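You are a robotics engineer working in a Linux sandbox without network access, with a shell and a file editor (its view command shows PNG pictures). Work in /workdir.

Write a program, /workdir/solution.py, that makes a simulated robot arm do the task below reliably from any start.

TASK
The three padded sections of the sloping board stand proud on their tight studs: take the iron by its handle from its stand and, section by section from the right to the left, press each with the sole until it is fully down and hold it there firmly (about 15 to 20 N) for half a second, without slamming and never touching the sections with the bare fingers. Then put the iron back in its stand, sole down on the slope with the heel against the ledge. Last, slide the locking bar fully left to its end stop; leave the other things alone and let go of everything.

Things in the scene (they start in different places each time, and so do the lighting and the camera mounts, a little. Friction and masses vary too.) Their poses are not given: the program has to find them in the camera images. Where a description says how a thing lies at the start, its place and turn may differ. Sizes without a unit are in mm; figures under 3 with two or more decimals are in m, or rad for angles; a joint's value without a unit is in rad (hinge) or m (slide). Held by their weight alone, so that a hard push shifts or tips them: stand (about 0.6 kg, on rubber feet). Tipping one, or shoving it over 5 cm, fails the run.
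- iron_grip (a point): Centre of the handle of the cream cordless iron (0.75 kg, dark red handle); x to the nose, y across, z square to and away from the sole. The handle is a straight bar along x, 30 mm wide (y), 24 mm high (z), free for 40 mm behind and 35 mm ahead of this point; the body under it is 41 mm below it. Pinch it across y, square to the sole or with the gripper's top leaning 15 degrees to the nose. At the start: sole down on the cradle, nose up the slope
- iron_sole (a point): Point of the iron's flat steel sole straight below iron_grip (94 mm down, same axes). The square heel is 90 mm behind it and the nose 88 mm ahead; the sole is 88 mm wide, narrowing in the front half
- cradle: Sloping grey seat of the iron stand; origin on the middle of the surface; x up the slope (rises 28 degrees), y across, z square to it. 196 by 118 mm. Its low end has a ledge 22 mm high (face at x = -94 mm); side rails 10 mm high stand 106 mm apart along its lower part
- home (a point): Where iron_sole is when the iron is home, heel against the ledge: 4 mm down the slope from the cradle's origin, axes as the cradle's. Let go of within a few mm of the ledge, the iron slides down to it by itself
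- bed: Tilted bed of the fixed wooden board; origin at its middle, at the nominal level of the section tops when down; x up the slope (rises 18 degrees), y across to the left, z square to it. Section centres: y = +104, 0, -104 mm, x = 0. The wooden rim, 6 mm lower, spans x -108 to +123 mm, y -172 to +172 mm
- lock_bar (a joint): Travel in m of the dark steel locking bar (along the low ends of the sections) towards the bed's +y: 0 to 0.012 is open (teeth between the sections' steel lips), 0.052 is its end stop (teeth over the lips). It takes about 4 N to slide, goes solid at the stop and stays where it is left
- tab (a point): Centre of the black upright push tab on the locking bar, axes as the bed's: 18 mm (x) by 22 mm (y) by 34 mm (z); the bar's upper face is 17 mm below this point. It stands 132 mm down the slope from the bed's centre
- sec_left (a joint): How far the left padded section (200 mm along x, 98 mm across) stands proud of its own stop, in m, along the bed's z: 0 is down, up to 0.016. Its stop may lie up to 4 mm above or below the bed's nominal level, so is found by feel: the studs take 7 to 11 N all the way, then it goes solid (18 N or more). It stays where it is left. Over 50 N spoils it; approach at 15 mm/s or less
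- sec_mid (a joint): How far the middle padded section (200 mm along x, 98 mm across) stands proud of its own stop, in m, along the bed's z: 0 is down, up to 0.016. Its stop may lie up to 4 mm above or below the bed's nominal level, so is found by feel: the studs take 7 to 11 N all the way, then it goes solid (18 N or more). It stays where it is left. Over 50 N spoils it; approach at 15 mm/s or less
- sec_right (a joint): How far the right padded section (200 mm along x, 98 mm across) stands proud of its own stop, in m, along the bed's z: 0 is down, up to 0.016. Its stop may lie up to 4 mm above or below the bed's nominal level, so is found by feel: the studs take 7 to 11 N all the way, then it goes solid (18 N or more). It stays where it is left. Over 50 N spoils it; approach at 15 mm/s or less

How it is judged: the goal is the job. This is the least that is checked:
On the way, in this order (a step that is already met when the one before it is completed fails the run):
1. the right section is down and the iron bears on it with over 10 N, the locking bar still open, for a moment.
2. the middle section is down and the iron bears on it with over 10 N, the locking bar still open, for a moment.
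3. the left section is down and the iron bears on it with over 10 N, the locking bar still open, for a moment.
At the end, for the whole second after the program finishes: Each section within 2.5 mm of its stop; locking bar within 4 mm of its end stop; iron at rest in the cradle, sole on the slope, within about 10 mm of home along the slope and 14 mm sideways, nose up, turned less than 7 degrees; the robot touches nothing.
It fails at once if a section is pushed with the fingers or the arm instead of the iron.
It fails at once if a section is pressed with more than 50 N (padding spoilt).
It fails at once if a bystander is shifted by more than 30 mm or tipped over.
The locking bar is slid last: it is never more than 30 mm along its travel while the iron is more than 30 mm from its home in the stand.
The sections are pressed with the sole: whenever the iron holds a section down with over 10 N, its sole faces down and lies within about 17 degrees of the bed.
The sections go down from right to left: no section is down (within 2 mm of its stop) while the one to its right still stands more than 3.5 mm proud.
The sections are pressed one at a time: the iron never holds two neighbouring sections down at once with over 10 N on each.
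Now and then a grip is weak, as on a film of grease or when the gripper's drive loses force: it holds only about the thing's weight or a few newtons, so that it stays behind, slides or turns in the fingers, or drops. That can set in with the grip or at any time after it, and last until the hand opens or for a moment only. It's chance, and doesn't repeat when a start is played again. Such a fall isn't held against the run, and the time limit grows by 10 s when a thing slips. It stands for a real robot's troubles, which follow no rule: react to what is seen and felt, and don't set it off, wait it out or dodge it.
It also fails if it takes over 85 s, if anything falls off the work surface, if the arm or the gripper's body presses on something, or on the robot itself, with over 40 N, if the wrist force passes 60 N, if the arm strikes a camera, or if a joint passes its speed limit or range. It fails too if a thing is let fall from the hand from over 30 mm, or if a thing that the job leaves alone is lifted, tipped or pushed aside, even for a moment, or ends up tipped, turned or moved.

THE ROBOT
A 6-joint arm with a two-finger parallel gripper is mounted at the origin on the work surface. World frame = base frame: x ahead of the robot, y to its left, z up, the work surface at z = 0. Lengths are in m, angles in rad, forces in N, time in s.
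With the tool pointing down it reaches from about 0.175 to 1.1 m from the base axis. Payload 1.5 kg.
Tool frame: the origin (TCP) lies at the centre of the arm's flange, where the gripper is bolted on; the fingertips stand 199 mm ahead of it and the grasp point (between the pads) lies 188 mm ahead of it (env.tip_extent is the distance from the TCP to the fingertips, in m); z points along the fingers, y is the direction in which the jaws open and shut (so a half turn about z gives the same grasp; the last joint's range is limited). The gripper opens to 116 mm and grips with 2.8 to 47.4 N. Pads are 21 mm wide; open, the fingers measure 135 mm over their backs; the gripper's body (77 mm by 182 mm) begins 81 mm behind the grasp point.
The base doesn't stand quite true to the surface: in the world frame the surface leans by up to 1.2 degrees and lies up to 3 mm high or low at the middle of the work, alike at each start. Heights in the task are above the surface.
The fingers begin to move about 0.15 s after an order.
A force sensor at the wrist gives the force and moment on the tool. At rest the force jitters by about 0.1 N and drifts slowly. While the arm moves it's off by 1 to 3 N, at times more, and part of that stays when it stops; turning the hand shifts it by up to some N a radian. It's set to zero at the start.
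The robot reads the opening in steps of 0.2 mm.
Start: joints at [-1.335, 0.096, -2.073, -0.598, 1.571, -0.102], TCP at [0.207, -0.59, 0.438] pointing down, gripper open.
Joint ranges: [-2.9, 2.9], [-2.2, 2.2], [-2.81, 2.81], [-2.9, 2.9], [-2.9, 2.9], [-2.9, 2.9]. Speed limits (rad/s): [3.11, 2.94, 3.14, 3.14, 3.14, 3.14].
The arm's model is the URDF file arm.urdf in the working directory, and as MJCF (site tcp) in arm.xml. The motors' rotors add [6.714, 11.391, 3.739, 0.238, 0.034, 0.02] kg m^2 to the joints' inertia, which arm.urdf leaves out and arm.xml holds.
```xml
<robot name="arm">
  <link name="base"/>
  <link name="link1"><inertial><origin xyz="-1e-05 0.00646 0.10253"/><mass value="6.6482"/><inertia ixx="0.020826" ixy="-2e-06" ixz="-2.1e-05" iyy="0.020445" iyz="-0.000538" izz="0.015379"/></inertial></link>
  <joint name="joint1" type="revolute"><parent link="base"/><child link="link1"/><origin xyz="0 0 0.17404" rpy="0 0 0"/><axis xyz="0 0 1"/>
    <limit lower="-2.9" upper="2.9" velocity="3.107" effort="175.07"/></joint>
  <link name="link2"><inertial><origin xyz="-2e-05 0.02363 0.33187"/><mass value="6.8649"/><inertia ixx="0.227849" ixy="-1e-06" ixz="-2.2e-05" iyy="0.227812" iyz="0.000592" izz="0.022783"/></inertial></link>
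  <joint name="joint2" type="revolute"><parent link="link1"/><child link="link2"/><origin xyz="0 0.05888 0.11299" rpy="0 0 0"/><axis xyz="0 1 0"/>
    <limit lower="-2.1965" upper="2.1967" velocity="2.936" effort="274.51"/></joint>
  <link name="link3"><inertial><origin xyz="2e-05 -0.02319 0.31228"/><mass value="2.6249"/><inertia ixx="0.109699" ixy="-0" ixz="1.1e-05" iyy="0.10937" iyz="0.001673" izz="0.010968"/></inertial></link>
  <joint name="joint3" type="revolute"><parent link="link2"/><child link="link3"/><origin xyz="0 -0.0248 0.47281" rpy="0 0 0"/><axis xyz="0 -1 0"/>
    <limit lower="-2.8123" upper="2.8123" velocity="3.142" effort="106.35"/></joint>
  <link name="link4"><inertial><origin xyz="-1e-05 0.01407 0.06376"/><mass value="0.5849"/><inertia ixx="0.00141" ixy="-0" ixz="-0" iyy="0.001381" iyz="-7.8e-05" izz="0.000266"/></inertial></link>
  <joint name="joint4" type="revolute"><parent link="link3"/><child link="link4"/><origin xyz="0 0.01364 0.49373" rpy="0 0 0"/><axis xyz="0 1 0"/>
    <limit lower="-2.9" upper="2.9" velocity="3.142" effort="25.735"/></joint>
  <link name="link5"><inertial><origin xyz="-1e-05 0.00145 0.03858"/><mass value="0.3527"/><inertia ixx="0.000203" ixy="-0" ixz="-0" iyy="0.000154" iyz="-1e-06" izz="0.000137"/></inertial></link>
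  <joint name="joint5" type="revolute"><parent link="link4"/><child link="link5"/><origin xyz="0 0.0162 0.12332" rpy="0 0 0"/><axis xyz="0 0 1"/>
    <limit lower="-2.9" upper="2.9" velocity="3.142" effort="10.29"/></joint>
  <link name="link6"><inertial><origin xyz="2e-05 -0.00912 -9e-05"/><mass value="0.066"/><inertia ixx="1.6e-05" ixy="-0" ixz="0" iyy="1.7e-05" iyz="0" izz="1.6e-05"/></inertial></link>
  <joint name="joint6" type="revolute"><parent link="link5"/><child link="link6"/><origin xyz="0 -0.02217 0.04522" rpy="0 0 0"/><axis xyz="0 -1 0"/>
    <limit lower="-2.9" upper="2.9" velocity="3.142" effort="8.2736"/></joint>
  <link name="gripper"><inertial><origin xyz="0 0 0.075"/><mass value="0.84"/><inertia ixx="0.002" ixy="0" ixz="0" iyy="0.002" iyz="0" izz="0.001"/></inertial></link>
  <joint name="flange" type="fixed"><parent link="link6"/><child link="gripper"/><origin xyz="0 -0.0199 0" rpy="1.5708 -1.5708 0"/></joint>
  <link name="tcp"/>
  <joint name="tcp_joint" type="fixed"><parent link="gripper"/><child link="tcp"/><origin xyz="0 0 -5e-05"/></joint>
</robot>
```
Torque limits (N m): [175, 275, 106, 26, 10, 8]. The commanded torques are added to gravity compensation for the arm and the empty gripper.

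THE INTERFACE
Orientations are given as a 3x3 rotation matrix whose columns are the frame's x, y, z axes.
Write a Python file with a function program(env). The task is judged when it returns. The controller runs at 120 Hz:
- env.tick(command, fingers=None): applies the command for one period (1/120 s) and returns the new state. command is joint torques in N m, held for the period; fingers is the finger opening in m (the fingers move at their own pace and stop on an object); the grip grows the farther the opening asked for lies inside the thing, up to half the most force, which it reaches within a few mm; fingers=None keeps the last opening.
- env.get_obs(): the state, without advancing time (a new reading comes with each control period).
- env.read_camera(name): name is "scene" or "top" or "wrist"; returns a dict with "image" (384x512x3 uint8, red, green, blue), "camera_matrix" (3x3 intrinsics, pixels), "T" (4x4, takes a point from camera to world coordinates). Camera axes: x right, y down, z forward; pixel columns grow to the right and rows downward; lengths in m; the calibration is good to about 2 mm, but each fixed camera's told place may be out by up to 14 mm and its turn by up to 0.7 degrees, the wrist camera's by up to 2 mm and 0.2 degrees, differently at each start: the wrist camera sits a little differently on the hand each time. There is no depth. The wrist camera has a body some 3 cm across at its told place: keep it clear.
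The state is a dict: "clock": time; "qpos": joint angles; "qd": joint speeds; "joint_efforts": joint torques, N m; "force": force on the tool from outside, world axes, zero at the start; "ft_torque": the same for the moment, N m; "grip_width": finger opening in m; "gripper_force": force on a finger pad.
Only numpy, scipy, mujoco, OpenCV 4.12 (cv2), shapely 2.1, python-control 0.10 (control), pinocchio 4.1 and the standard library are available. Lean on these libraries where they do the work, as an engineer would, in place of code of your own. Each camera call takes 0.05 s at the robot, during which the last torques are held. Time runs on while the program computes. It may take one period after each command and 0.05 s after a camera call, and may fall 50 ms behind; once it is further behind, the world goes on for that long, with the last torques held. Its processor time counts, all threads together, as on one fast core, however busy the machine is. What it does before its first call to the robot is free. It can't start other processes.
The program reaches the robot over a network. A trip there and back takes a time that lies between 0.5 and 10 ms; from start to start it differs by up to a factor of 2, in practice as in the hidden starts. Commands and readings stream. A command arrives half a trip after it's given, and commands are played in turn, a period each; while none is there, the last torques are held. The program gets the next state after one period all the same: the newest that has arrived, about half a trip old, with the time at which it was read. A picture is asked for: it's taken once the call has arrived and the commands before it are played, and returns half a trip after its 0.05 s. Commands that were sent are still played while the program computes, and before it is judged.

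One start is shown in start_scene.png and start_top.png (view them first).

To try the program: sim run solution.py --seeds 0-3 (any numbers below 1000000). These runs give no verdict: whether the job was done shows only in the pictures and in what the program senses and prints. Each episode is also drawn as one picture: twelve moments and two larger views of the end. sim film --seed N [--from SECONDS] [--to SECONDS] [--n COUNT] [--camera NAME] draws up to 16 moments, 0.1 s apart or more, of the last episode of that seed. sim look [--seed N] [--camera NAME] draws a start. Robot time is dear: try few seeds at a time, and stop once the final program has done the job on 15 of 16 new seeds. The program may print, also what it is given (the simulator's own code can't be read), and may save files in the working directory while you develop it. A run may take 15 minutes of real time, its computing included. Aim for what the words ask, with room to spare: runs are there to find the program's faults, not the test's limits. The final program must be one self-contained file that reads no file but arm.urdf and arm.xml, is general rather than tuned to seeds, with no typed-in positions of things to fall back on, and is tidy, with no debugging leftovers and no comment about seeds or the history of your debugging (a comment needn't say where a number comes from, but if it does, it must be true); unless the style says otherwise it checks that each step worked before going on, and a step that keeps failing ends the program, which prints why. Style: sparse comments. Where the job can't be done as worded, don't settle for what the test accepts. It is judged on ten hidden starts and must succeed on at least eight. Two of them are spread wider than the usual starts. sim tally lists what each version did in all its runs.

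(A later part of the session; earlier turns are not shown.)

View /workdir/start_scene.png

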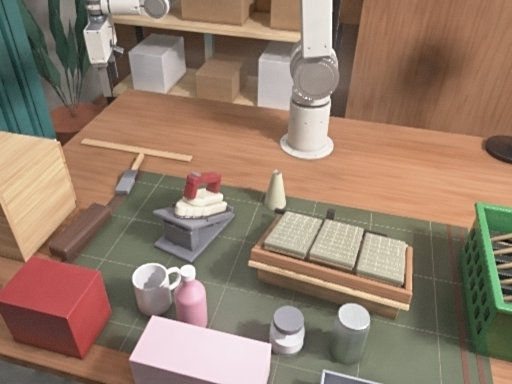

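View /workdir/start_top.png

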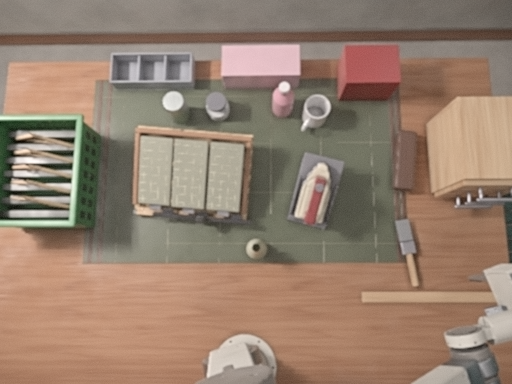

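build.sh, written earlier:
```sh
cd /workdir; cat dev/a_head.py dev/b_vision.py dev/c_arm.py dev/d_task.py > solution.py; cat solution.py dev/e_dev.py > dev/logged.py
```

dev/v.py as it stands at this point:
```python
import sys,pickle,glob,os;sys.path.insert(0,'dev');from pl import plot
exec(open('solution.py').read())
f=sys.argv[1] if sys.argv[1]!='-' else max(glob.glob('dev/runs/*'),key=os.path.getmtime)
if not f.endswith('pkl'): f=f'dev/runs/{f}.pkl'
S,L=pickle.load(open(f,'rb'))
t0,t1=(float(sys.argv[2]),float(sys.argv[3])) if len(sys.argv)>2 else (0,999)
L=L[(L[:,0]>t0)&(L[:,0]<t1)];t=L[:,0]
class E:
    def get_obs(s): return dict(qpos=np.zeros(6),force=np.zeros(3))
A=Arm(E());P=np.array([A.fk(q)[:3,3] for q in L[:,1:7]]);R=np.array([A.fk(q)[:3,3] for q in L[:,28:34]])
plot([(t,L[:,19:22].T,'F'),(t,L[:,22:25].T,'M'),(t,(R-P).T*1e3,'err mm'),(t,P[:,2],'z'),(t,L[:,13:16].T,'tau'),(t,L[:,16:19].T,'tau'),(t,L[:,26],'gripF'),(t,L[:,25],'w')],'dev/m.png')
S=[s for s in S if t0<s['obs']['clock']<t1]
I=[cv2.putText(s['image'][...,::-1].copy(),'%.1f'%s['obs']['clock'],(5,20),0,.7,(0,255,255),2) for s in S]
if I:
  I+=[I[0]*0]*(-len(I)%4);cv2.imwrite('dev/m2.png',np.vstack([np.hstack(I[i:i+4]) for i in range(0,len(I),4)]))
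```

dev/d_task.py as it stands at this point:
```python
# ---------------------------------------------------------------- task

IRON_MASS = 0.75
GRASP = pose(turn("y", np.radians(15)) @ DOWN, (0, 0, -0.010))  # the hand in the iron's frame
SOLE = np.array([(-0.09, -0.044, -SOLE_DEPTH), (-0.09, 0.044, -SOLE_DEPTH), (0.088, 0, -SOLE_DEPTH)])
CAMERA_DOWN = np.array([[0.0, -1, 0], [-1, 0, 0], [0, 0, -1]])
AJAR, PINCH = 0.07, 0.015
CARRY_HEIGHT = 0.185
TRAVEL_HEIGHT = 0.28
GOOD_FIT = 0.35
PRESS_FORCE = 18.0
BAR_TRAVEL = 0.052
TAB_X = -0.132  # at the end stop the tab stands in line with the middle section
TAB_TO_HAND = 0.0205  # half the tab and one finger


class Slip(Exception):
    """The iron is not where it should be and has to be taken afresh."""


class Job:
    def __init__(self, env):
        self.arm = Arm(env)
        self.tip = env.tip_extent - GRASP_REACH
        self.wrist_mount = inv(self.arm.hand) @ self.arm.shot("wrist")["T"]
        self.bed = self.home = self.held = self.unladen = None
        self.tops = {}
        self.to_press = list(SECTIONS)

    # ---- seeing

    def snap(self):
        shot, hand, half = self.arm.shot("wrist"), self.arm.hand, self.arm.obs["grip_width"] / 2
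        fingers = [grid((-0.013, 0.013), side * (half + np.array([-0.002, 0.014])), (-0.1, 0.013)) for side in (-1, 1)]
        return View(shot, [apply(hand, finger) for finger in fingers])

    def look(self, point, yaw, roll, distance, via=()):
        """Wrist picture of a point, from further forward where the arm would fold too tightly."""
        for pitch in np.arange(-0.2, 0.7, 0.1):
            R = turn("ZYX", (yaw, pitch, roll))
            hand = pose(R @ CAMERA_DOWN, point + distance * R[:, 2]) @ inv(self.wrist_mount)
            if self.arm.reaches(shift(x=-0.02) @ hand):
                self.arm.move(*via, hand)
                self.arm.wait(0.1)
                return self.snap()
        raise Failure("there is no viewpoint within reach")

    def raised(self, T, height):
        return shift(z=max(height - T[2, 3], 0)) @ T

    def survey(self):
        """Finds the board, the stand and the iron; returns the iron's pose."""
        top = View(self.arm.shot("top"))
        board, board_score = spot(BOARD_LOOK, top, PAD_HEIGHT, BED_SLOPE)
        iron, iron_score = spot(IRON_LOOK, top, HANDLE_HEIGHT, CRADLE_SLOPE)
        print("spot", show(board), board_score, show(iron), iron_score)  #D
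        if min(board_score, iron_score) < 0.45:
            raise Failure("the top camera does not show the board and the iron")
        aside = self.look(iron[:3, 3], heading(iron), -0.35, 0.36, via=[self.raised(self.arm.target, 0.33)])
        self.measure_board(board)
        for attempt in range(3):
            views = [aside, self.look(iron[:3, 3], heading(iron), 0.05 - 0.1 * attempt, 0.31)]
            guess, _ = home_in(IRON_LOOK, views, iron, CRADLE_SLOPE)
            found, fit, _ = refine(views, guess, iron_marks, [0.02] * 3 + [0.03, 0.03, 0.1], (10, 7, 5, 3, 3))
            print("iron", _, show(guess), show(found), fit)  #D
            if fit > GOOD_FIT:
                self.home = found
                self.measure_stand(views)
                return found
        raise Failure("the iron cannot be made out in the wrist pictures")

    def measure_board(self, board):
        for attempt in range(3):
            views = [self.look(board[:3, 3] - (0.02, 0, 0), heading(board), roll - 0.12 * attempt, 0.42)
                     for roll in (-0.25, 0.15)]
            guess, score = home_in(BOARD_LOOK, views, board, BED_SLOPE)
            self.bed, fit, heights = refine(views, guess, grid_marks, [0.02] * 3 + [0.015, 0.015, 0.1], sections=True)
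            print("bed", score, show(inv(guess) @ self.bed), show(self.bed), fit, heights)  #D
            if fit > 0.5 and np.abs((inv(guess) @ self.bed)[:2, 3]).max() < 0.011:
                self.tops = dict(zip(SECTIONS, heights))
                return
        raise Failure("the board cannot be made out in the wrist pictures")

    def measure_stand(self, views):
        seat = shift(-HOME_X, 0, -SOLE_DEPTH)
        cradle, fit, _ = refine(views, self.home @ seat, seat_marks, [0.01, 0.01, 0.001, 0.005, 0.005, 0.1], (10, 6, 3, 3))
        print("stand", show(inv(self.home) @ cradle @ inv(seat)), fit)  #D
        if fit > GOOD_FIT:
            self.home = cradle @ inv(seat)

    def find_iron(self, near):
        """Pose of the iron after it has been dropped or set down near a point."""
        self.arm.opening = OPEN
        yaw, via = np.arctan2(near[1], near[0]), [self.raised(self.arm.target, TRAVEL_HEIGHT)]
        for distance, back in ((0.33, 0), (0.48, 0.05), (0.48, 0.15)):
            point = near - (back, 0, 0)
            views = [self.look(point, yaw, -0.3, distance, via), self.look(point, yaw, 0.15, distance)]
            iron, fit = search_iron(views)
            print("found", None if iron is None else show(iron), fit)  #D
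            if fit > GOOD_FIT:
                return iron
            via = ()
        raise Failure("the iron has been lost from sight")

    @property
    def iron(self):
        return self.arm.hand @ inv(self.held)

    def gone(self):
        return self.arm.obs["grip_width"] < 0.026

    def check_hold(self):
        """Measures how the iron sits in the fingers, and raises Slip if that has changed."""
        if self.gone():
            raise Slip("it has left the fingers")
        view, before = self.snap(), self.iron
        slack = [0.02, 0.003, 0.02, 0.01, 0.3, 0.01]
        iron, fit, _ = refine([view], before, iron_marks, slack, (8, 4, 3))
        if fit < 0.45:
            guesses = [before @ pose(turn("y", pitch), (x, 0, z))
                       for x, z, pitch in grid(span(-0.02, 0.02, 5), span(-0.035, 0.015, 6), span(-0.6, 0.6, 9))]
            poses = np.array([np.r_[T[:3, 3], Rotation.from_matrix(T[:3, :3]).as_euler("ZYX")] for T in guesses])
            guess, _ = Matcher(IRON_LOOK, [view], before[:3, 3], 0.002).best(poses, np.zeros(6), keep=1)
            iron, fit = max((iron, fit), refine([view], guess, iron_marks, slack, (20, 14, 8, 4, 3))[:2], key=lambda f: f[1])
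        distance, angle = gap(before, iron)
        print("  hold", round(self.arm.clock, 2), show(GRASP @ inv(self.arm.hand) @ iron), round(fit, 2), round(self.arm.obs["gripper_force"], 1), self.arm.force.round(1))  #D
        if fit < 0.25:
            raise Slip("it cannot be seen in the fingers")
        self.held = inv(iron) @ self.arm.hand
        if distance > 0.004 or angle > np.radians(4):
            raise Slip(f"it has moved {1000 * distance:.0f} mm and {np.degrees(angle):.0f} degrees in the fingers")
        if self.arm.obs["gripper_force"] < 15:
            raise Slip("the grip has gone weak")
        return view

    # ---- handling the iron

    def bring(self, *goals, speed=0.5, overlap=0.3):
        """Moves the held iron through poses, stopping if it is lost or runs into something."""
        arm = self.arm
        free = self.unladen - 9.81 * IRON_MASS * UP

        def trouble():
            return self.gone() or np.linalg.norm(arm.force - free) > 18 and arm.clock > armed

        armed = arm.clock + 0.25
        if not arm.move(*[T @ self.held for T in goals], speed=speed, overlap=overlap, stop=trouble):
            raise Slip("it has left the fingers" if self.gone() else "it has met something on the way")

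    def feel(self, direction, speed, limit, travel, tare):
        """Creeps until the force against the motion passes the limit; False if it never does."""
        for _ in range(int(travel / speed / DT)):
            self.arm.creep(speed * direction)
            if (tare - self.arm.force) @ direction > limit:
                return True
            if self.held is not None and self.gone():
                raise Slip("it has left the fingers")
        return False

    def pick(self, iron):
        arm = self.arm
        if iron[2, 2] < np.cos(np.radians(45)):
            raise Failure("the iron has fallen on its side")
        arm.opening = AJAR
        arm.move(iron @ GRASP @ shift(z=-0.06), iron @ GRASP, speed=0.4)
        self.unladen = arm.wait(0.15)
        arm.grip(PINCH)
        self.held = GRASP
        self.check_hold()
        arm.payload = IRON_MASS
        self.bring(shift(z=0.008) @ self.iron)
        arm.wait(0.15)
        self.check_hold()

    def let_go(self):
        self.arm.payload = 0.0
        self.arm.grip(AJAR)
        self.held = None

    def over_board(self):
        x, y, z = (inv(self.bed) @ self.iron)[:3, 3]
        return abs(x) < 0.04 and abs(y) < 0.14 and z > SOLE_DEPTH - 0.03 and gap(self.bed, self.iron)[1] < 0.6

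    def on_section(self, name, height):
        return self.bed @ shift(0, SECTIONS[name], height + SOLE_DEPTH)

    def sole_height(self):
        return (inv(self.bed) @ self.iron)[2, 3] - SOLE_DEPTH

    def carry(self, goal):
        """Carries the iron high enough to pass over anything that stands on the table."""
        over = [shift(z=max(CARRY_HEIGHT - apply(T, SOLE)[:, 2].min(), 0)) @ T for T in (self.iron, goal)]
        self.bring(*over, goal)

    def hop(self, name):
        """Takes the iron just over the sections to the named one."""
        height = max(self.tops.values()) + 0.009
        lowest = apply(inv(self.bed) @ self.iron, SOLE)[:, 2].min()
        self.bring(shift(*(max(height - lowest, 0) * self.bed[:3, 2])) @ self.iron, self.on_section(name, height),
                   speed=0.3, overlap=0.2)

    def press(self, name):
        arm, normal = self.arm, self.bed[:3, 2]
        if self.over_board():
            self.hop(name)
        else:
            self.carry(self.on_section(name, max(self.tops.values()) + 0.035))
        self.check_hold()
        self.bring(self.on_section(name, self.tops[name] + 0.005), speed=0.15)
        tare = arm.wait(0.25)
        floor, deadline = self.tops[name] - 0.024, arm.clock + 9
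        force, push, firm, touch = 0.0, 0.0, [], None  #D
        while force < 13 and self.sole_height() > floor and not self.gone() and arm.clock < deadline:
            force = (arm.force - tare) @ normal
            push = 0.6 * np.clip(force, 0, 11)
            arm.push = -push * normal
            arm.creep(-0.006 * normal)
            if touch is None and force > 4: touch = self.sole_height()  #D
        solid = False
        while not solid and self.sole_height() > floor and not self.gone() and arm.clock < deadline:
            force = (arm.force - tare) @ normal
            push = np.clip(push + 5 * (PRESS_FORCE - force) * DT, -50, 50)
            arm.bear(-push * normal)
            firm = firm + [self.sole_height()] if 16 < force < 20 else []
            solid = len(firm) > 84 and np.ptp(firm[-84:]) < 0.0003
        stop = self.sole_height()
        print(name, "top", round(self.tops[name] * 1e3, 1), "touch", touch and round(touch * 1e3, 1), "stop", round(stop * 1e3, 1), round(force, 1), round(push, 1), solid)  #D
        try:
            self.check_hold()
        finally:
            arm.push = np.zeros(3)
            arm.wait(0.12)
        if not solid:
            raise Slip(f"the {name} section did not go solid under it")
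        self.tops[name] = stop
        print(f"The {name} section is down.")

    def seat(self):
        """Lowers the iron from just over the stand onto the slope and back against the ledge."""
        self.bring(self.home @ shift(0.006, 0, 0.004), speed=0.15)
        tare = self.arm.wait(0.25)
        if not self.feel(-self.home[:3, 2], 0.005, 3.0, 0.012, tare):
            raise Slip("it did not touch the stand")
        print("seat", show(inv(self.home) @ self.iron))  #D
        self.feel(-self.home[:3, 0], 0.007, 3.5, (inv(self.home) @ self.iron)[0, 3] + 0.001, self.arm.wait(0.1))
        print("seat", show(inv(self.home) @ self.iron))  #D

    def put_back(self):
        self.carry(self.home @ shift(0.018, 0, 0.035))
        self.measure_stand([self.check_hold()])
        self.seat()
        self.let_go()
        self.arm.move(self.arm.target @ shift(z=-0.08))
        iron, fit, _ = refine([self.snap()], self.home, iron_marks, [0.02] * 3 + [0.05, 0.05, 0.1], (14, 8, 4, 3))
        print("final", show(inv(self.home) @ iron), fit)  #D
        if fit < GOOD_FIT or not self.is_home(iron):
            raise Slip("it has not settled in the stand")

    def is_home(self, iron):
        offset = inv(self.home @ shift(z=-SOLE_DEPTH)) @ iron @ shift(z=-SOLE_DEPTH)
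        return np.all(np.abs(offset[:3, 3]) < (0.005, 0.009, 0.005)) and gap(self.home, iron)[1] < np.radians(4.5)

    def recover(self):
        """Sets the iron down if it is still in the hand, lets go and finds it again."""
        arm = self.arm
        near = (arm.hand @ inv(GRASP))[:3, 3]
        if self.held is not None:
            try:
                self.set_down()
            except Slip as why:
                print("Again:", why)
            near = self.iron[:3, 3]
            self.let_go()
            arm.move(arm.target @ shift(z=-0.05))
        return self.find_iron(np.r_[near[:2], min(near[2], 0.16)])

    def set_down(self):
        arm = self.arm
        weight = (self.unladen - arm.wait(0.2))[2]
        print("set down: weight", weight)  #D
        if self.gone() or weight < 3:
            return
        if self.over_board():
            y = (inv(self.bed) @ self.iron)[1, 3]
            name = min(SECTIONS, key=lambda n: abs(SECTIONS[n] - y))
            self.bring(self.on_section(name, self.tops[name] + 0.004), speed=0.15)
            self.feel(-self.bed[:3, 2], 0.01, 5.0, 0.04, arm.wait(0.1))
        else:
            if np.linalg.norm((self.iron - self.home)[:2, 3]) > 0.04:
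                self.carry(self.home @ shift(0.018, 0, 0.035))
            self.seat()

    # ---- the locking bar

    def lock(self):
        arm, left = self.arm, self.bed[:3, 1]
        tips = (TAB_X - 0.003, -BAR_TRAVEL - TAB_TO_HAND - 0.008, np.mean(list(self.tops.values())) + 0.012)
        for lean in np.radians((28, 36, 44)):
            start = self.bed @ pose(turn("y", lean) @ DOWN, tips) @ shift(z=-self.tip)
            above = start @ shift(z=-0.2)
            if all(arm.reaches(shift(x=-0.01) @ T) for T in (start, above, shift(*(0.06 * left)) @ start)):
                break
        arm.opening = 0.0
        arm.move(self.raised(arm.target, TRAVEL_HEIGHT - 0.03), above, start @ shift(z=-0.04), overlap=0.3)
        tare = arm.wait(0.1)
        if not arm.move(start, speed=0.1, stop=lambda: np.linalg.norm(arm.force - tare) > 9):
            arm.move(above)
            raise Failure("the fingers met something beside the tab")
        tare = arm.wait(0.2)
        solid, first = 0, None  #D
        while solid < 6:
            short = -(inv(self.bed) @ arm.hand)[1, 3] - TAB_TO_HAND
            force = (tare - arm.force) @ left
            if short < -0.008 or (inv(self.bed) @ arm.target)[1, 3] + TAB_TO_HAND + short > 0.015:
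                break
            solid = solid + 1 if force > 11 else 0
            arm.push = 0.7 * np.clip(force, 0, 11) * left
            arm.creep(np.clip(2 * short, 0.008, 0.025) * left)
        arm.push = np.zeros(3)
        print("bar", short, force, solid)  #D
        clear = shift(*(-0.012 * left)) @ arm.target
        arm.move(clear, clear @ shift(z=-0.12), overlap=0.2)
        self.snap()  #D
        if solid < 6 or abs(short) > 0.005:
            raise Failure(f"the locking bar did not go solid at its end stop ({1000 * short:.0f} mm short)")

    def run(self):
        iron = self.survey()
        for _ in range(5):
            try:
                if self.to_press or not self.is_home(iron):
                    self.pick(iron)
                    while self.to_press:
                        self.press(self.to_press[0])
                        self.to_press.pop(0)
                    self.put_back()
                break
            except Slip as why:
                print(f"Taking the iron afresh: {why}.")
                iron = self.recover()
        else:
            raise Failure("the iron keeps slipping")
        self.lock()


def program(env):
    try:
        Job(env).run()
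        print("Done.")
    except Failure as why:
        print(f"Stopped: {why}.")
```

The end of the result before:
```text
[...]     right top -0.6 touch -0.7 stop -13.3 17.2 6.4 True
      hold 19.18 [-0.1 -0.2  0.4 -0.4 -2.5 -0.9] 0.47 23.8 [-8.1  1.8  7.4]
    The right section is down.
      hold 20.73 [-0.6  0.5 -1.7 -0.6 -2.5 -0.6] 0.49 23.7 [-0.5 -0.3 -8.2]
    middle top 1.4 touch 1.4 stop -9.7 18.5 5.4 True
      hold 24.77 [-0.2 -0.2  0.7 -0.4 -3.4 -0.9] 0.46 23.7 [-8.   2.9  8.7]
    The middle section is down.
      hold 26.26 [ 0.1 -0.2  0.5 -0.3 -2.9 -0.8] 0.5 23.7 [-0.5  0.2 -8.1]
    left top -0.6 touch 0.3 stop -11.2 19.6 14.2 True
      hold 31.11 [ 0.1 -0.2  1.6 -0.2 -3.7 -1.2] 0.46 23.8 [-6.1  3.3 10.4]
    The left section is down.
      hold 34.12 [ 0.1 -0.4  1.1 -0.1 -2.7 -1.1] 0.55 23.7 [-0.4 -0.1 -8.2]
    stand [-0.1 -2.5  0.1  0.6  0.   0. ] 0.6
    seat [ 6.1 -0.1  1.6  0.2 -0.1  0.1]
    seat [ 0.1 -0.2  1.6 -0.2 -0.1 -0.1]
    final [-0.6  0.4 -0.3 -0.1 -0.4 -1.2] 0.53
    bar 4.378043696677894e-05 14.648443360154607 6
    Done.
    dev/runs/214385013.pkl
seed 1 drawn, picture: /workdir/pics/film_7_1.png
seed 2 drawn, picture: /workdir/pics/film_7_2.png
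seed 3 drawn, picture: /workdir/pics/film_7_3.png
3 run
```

```bash
cd /workdir; export OMP_NUM_THREADS=1; sed -i "s|name='dev/runs/%d.pkl'.*|name='dev/runs/%s.pkl'%os.urandom(3).hex()|" dev/e_dev.py; python dev/v.py 214385014 7 42; cat > dev/t4.py <<'E'
__name__='x'
exec(open('dev/t1.py').read())
S,L=pickle.load(open('dev/runs/214385014.pkl','rb'))
V=[View(s) for s in S]
I=pose(turn('ZYX',np.radians([-6.5,-27.6,-2.5])),[.5556,-.2242,.1466])
o=[]
for i in (2,5,6):
    T,f,_=refine([V[i]],I,iron_marks,[.02]*3+[.03,.03,.1]);print(show(T),f)
    T,f,_=refine([V[i]],I@pose(turn('x',.035)),iron_marks,[.02]*3+[.003,.003,.1]);print('  ',show(T),f)
    o.append(draw(V[i],I,iron_marks(V[i],I,3))[50:1150,430:1080])
cv2.imwrite('dev/m2.png',np.hstack(o))
E
python dev/t4.py
```

View /workdir/dev/m.png

View /workdir/dev/m2.png

```text
[ 557.19 -226.97  141.39   -6.62  -27.7    -2.06] 0.6785714285714286
   [ 558.74 -230.39  135.31   -6.71  -27.6    -0.45] 0.6367713004484304
[ 556.42 -224.14  144.     -6.56  -27.38   -1.49] 0.6676829268292683
   [ 555.96 -224.06  144.87   -6.71  -27.58   -0.48] 0.6132930513595166
[ 555.44 -223.57  146.38   -6.63  -28.05   -1.31] 0.5694444444444444
   [ 555.26 -223.52  147.1    -6.81  -27.67   -0.47] 0.48902195608782434
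```

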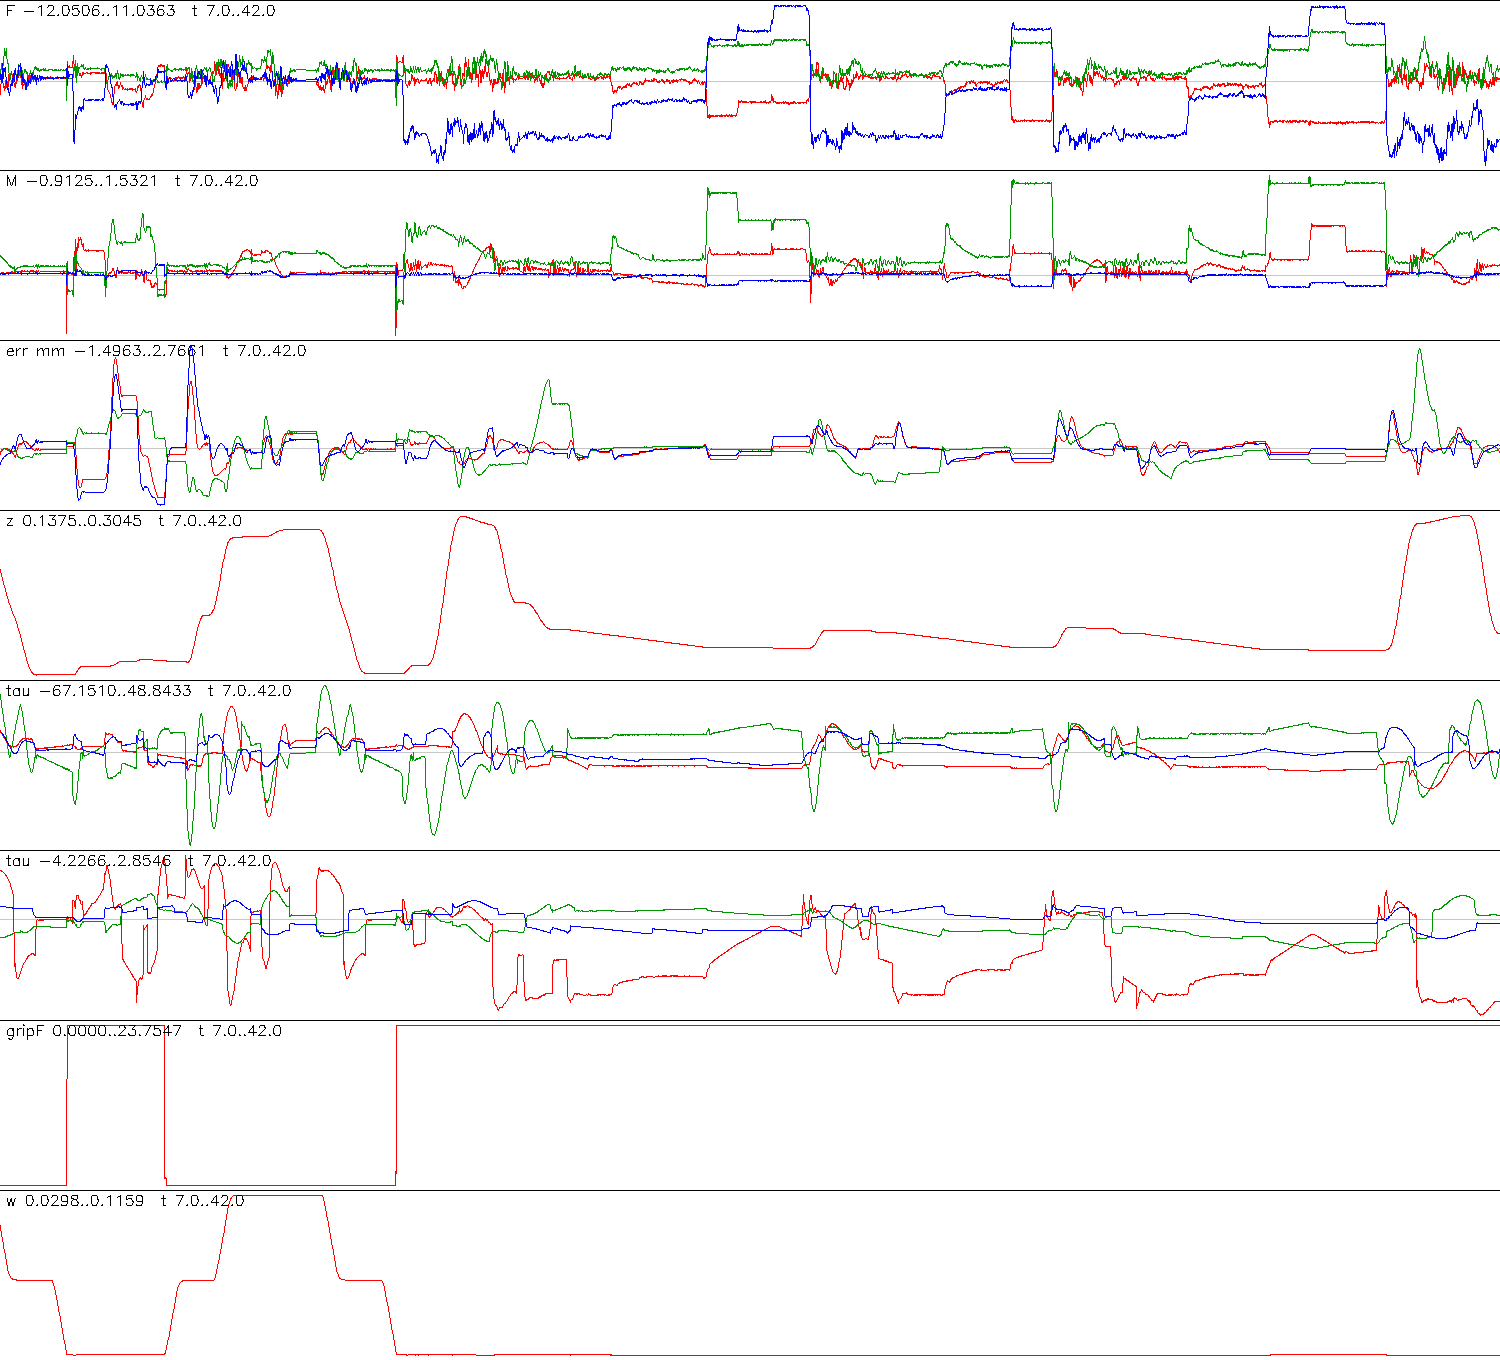

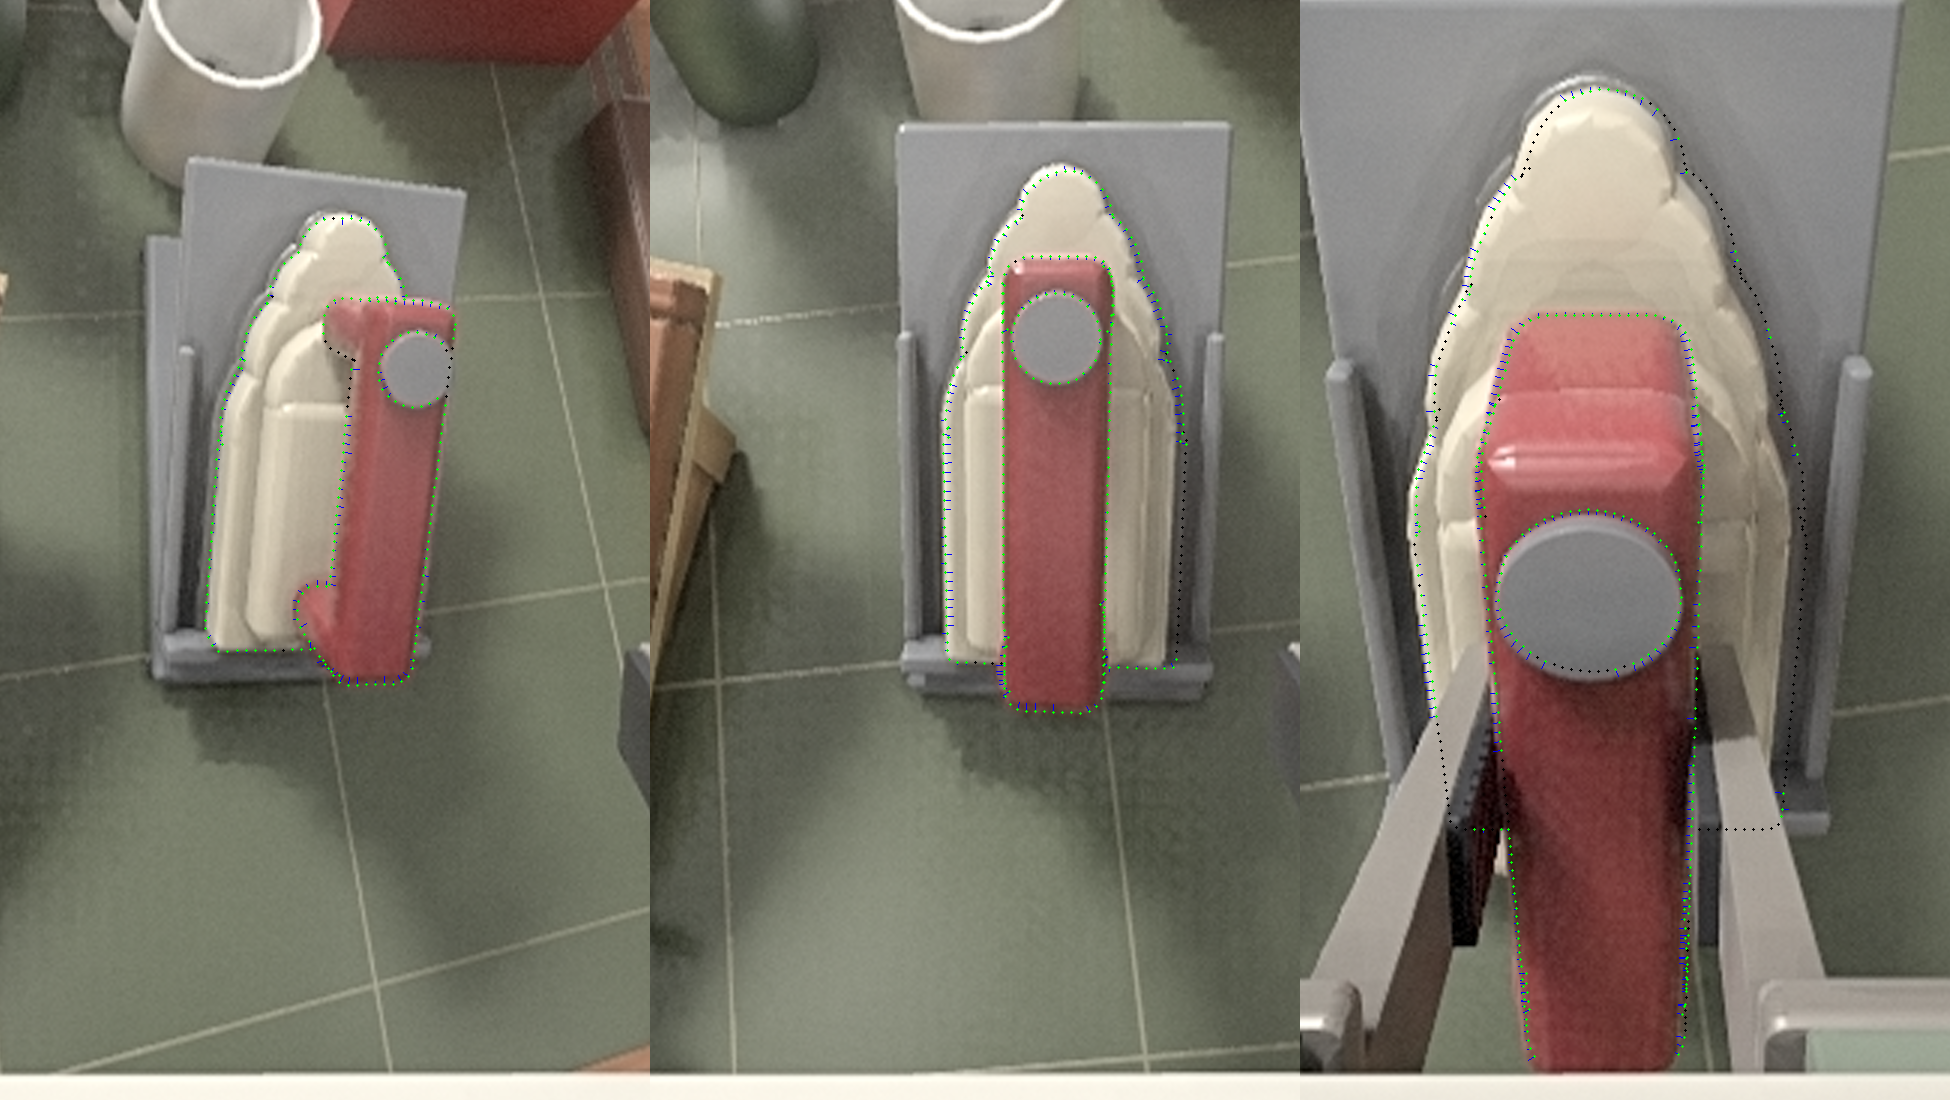

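```bash
cd /workdir; export OMP_NUM_THREADS=1; python - <<'E'
s=open('dev/d_task.py').read()
s=s.replace('''            found, fit, _ = refine(views, guess, iron_marks, [0.02] * 3 + [0.03, 0.03, 0.1], (10, 7, 5, 3, 3))
''','''            table = self.bed[:3, :3] @ turn("y", BED_SLOPE)
            guess[:3, :3] = table @ turn("ZY", (heading(guess) - heading(table), -CRADLE_SLOPE))
            found, fit, _ = refine(views, guess, iron_marks, [0.02] * 3 + [0.001, 0.002, 0.1], (10, 7, 5, 3, 3))
''')
s=s.replace("[0.01, 0.01, 0.001, 0.005, 0.005, 0.1]","[0.01, 0.01, 0.001, 0.001, 0.002, 0.1]")
s=s.replace("distance > 0.004 or angle > np.radians(4)","distance > 0.005 or angle > np.radians(5)")
s=s.replace("16 < force < 20 else","15.5 < force < 20 else").replace("PRESS_FORCE = 18.0","PRESS_FORCE = 17.8")
s=s.replace("if self.gone() or weight < 3:","if self.gone() or weight < 2 or self.is_home(self.iron):")
open('dev/d_task.py','w').write(s)
E
sh dev/build.sh; cat dev/logged.py > dev/inj1.py; cat >> dev/inj1.py <<'E'
_press=Job.press;_once=[]
def press(self,name):
    if name=='middle' and not _once:
        _once.append(1);self.hop(name);raise Slip('TEST')
    _press(self,name)
Job.press=press
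_let=Job.let_go
def let(self):
    T=self.iron;_let(self)
    for i in range(3):
        I,f,_=refine([self.snap()],T,iron_marks,[.03,.01,.005,.01,.02,.1],(20,10,5,3));print('after release',round(self.arm.clock,2),show(inv(T)@I),f);self.arm.wait(.4)
Job.let_go=let
E
sim run dev/inj1.py --seeds 4-5
```

```text
seed 4: ran (67.48 s, 1.51 s of it while the program computed)
  peaks (forces smoothed over 0.04 s; joint_speed as a share of its limit): {'wrist_N': 15.76, 'joint_speed': 0.54}
  printed:
    spot [544.6  80.1  97.  -15.1 -18.    0. ] 0.7602711097016372 [ 491.3 -230.9  150.   -12.7  -28.     0. ] 0.8049731771873863
    bed 0.7513163206203134 [ 3.4  0.5  2.5  0.2  0.1 -0.4] [555.   79.1  99.6 -14.2 -17.9  -0.5] 0.9807692307692307 [ 0.0037 -0.0035 -0.0001]
    iron [] [ 504.6 -237.2  147.7  -11.3  -27.9   -0.5] [ 504.2 -235.2  149.1  -12.4  -28.     0. ] 0.5168141592920354
    stand [-0.  -1.5 -0.  -0.5  0.   0. ] 0.7136752136752137
      hold 8.43 [-1.5  0.  -3.6 -0.5 -1.9 -0.8] 0.51 23.7 [1.3 1.4 0. ]
      hold 8.96 [-1.8  0.1 -4.1 -0.6 -1.5 -1. ] 0.47 23.7 [ 1.  -0.7 -6.8]
      hold 11.21 [-3.4 -0.3 -7.2 -0.2 -0.3 -0.3] 0.57 23.7 [ 1.1 -0.5 -6.8]
    right top 3.7 touch 1.9 stop -13.1 17.5 14.0 True
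      hold 16.9 [-2.6 -0.1 -5.1 -0.5 -1.7 -0.4] 0.54 23.7 [-4.2  2.8  9.7]
    The right section is down.
    Taking the iron afresh: TEST.
    set down: weight 6.742692534170333
    after release 20.43 [36.2 -0.7 20.1 -1.2  1.9 -0. ] 0.11753731343283583
    after release 20.88 [36.6 -0.9 20.6 -1.4  1.7  0. ] 0.10294117647058823
    after release 21.33 [26.2 -2.5 15.8 -3.2  0.4  0. ] 0.07850467289719626
    found [495.  104.5 170.4  -3.2 -17.8  -2.3] 0.4052718286655684
      hold 26.95 [-2.6  0.3 -4.5 -0.7 -2.1 -1.4] 0.46 23.7 [ 1.4 -0.4  0.2]
    Taking the iron afresh: it has moved 5 mm and 3 degrees in the fingers.
    set down: weight 0.017405206402105577
    after release 27.9 [ 0.5 -0.4  0.7  0.4  0.1 -0.3] 0.45233265720081134
    after release 28.36 [ 0.5 -0.4  0.8  0.5  0.1 -0.4] 0.46747967479674796
    after release 28.81 [ 0.5 -0.4  0.9  0.5  0.2 -0.3] 0.4462474645030426
    found [494.8 105.1 171.   -3.2 -17.8  -0.7] 0.37833333333333335
      hold 34.38 [-3.2  0.1 -3.1 -0.2  1.2 -1.1] 0.39 23.7 [ 1.8  0.3 -1. ]
      hold 34.98 [-2.4  0.3 -4.9 -0.6 -1.6 -2.6] 0.46 23.7 [ 1.1 -0.4 -7. ]
      hold 36.06 [-2.7  0.3 -5.1 -0.6 -1.6 -3.3] 0.51 23.7 [ 0.9 -0.5 -6.8]
    middle top -3.5 touch -9.7 stop -18.8 16.9 10.3 True
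      hold 40.92 [-2.1  0.1 -3.5 -0.9 -3.3 -3.7] 0.44 23.8 [-6.1  2.7  8.4]
    The middle section is down.
      hold 42.56 [-2.9  0.4 -5.1 -0.6 -1.9 -3.2] 0.46 23.7 [ 1.1 -0.5 -6.7]
    left top -0.1 touch -3.4 stop -15.0 17.9 10.9 True
      hold 47.26 [-2.1  0.1 -3.2 -0.9 -3.4 -3.5] 0.43 23.8 [-4.8  2.6  9.8]
    The left section is down.
      hold 50.27 [-2.5  0.3 -4.6 -0.6 -2.1 -3.1] 0.5 23.6 [ 1.1 -0.7 -6.9]
    stand [-0.5 -0.8 -0.2  0.4  0.   0. ] 0.5135135135135135
    seat [ 6.2 -0.4 -1.7  0.1 -0.  -0.1]
    seat [ 0.3 -0.  -1.7 -0.2 -0.1 -0. ]
    after release 54.26 [-1.   0.4  0.2  0.5 -0.9 -0.7] 0.3857442348008386
    after release 54.71 [-0.6  0.6  0.5 -0.1 -0.8 -0.6] 0.4581589958158996
    after release 55.17 [-0.6  0.5  0.6  0.  -0.8 -0.7] 0.453027139874739
    final [-5.3  1.3 -7.3  0.4  0.9 -3.2] 0.5570652173913043
    Taking the iron afresh: it has not settled in the stand.
    found [ 503.4 -236.6  149.4  -12.5  -28.4   -1.2] 0.47294938917975565
    bar -0.0003531981768603136 15.711962959520172 6
    Done.
    dev/runs/087107.pkl
seed 5: ran (58.82 s, 1.53 s of it while the program computed)
  peaks (forces smoothed over 0.04 s; joint_speed as a share of its limit): {'wrist_N': 10.89, 'joint_speed': 0.55}
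  printed:
    spot [601.3 240.9  97.   -9.6 -18.    0. ] 0.6993405521262767 [ 434.9 -332.6  150.   -15.4  -28.     0. ] 0.7413971412683564
    bed 0.7073560991203864 [ 3.8  1.5 -1.  -0.1  0.1 -0.4] [603.9 244.   96.9  -9.  -17.9  -0.4] 0.9711538461538461 [ 0.0018  0.0003 -0.0021]
    iron [] [ 441.1 -335.8  149.7  -15.   -27.9   -0.5] [ 440.5 -334.4  151.7  -15.9  -27.9   -0.1] 0.6314878892733564
    stand [ 1.2 -0.3  0.2  0.1  0.   0. ] 0.6582278481012658
      hold 9.68 [-0.8 -0.5 -2.2 -0.4 -1.6 -0.6] 0.54 23.7 [-1.6 -0.7 -2.1]
      hold 10.21 [-1.6 -0.4 -3.5 -0.5 -1.6 -0.6] 0.59 23.7 [-0.5 -0.9 -8.3]
      hold 13.26 [-2.  -0.2 -4.6 -0.7 -2.4 -0.9] 0.54 23.7 [-0.6 -1.  -8.7]
    right top 1.8 touch -0.5 stop -17.3 16.9 10.0 True
      hold 19.11 [-1.2 -0.4 -2.6 -0.7 -3.8 -1.2] 0.51 23.8 [-8.1  1.   7.5]
    The right section is down.
    Taking the iron afresh: TEST.
    set down: weight 7.761463407260684
    after release 22.57 [20.5 -0.7 11.2  3.5  0.3  0.2] 0.14154411764705882
    after release 23.03 [20.6 -0.7 11.3  3.4  0.3  0.1] 0.14022140221402213
    after release 23.48 [20.1 -0.7 11.1  3.6  0.3  0.2] 0.14128440366972478
    found [541.  261.4 164.4   3.7 -17.4  -5.8] 0.599320882852292
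      hold 29.43 [-2.9 -0.6 -5.3 -0.  -2.3  0.5] 0.51 23.6 [-0.5  0.6 -0.9]
    Taking the iron afresh: it has moved 6 mm and 2 degrees in the fingers.
    set down: weight 0.8969875951533436
    after release 30.3 [ 1.4 -0.4  2.5  0.6  0.9  0.2] 0.5564516129032258
    after release 30.76 [ 1.5 -0.4  2.5  0.6  0.9  0.1] 0.5423387096774194
    after release 31.21 [ 1.2 -0.4  2.1  0.5  0.7  0.1] 0.5555555555555556
    found [540.8 261.  164.8   3.8 -17.4  -5.1] 0.573109243697479
      hold 36.99 [-2.7 -0.6 -5.5  0.1 -2.1  0.1] 0.5 23.6 [ 1.1  0.4 -1.3]
    Taking the iron afresh: it has moved 6 mm and 2 degrees in the fingers.
    set down: weight 0.2156754724641578
    after release 37.88 [ 1.  -0.4  1.5  0.3  0.4 -0. ] 0.5070993914807302
    after release 38.33 [ 1.  -0.4  1.7  0.3  0.5  0.1] 0.5263157894736842
    after release 38.78 [ 0.8 -0.4  1.4  0.3  0.4  0. ] 0.5163934426229508
    found [540.8 260.6 165.    3.8 -17.4  -5.1] 0.5622895622895623
      hold 44.57 [-2.6 -0.6 -5.4  0.1 -2.1  0. ] 0.51 23.6 [ 0.9  0.2 -1.4]
    Taking the iron afresh: it has moved 6 mm and 2 degrees in the fingers.
    set down: weight 1.2206427641823785
    after release 45.44 [ 0.9 -0.3  1.7  0.6  0.6  0. ] 0.5503080082135524
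    after release 45.89 [ 0.9 -0.3  1.7  0.7  0.6  0.1] 0.5437881873727087
    after release 46.35 [ 0.9 -0.3  1.6  0.6  0.5 -0. ] 0.5419222903885481
    found [540.8 260.2 165.    3.8 -17.4  -5.1] 0.5697478991596638
      hold 52.12 [-2.8 -0.6 -5.6  0.1 -2.1  0.1] 0.52 23.6 [ 0.9  0.4 -1.3]
    Taking the iron afresh: it has moved 6 mm and 2 degrees in the fingers.
    set down: weight 1.1962542751293521
    after release 53.0 [ 0.7 -0.3  1.2  0.6  0.3 -0. ] 0.5318275154004107
    after release 53.46 [ 0.8 -0.3  1.2  0.5  0.3 -0. ] 0.5585215605749486
    after release 53.91 [ 1.1 -0.3  1.6  0.5  0.4 -0.2] 0.5512295081967213
    found [540.8 259.9 165.    3.9 -17.4  -5.1] 0.5553691275167785
    Stopped: the iron keeps slipping.
    dev/runs/a4582e.pkl
seed 4 drawn, picture: /workdir/pics/film_9_4.png
seed 5 drawn, picture: /workdir/pics/film_9_5.png
2 run
```

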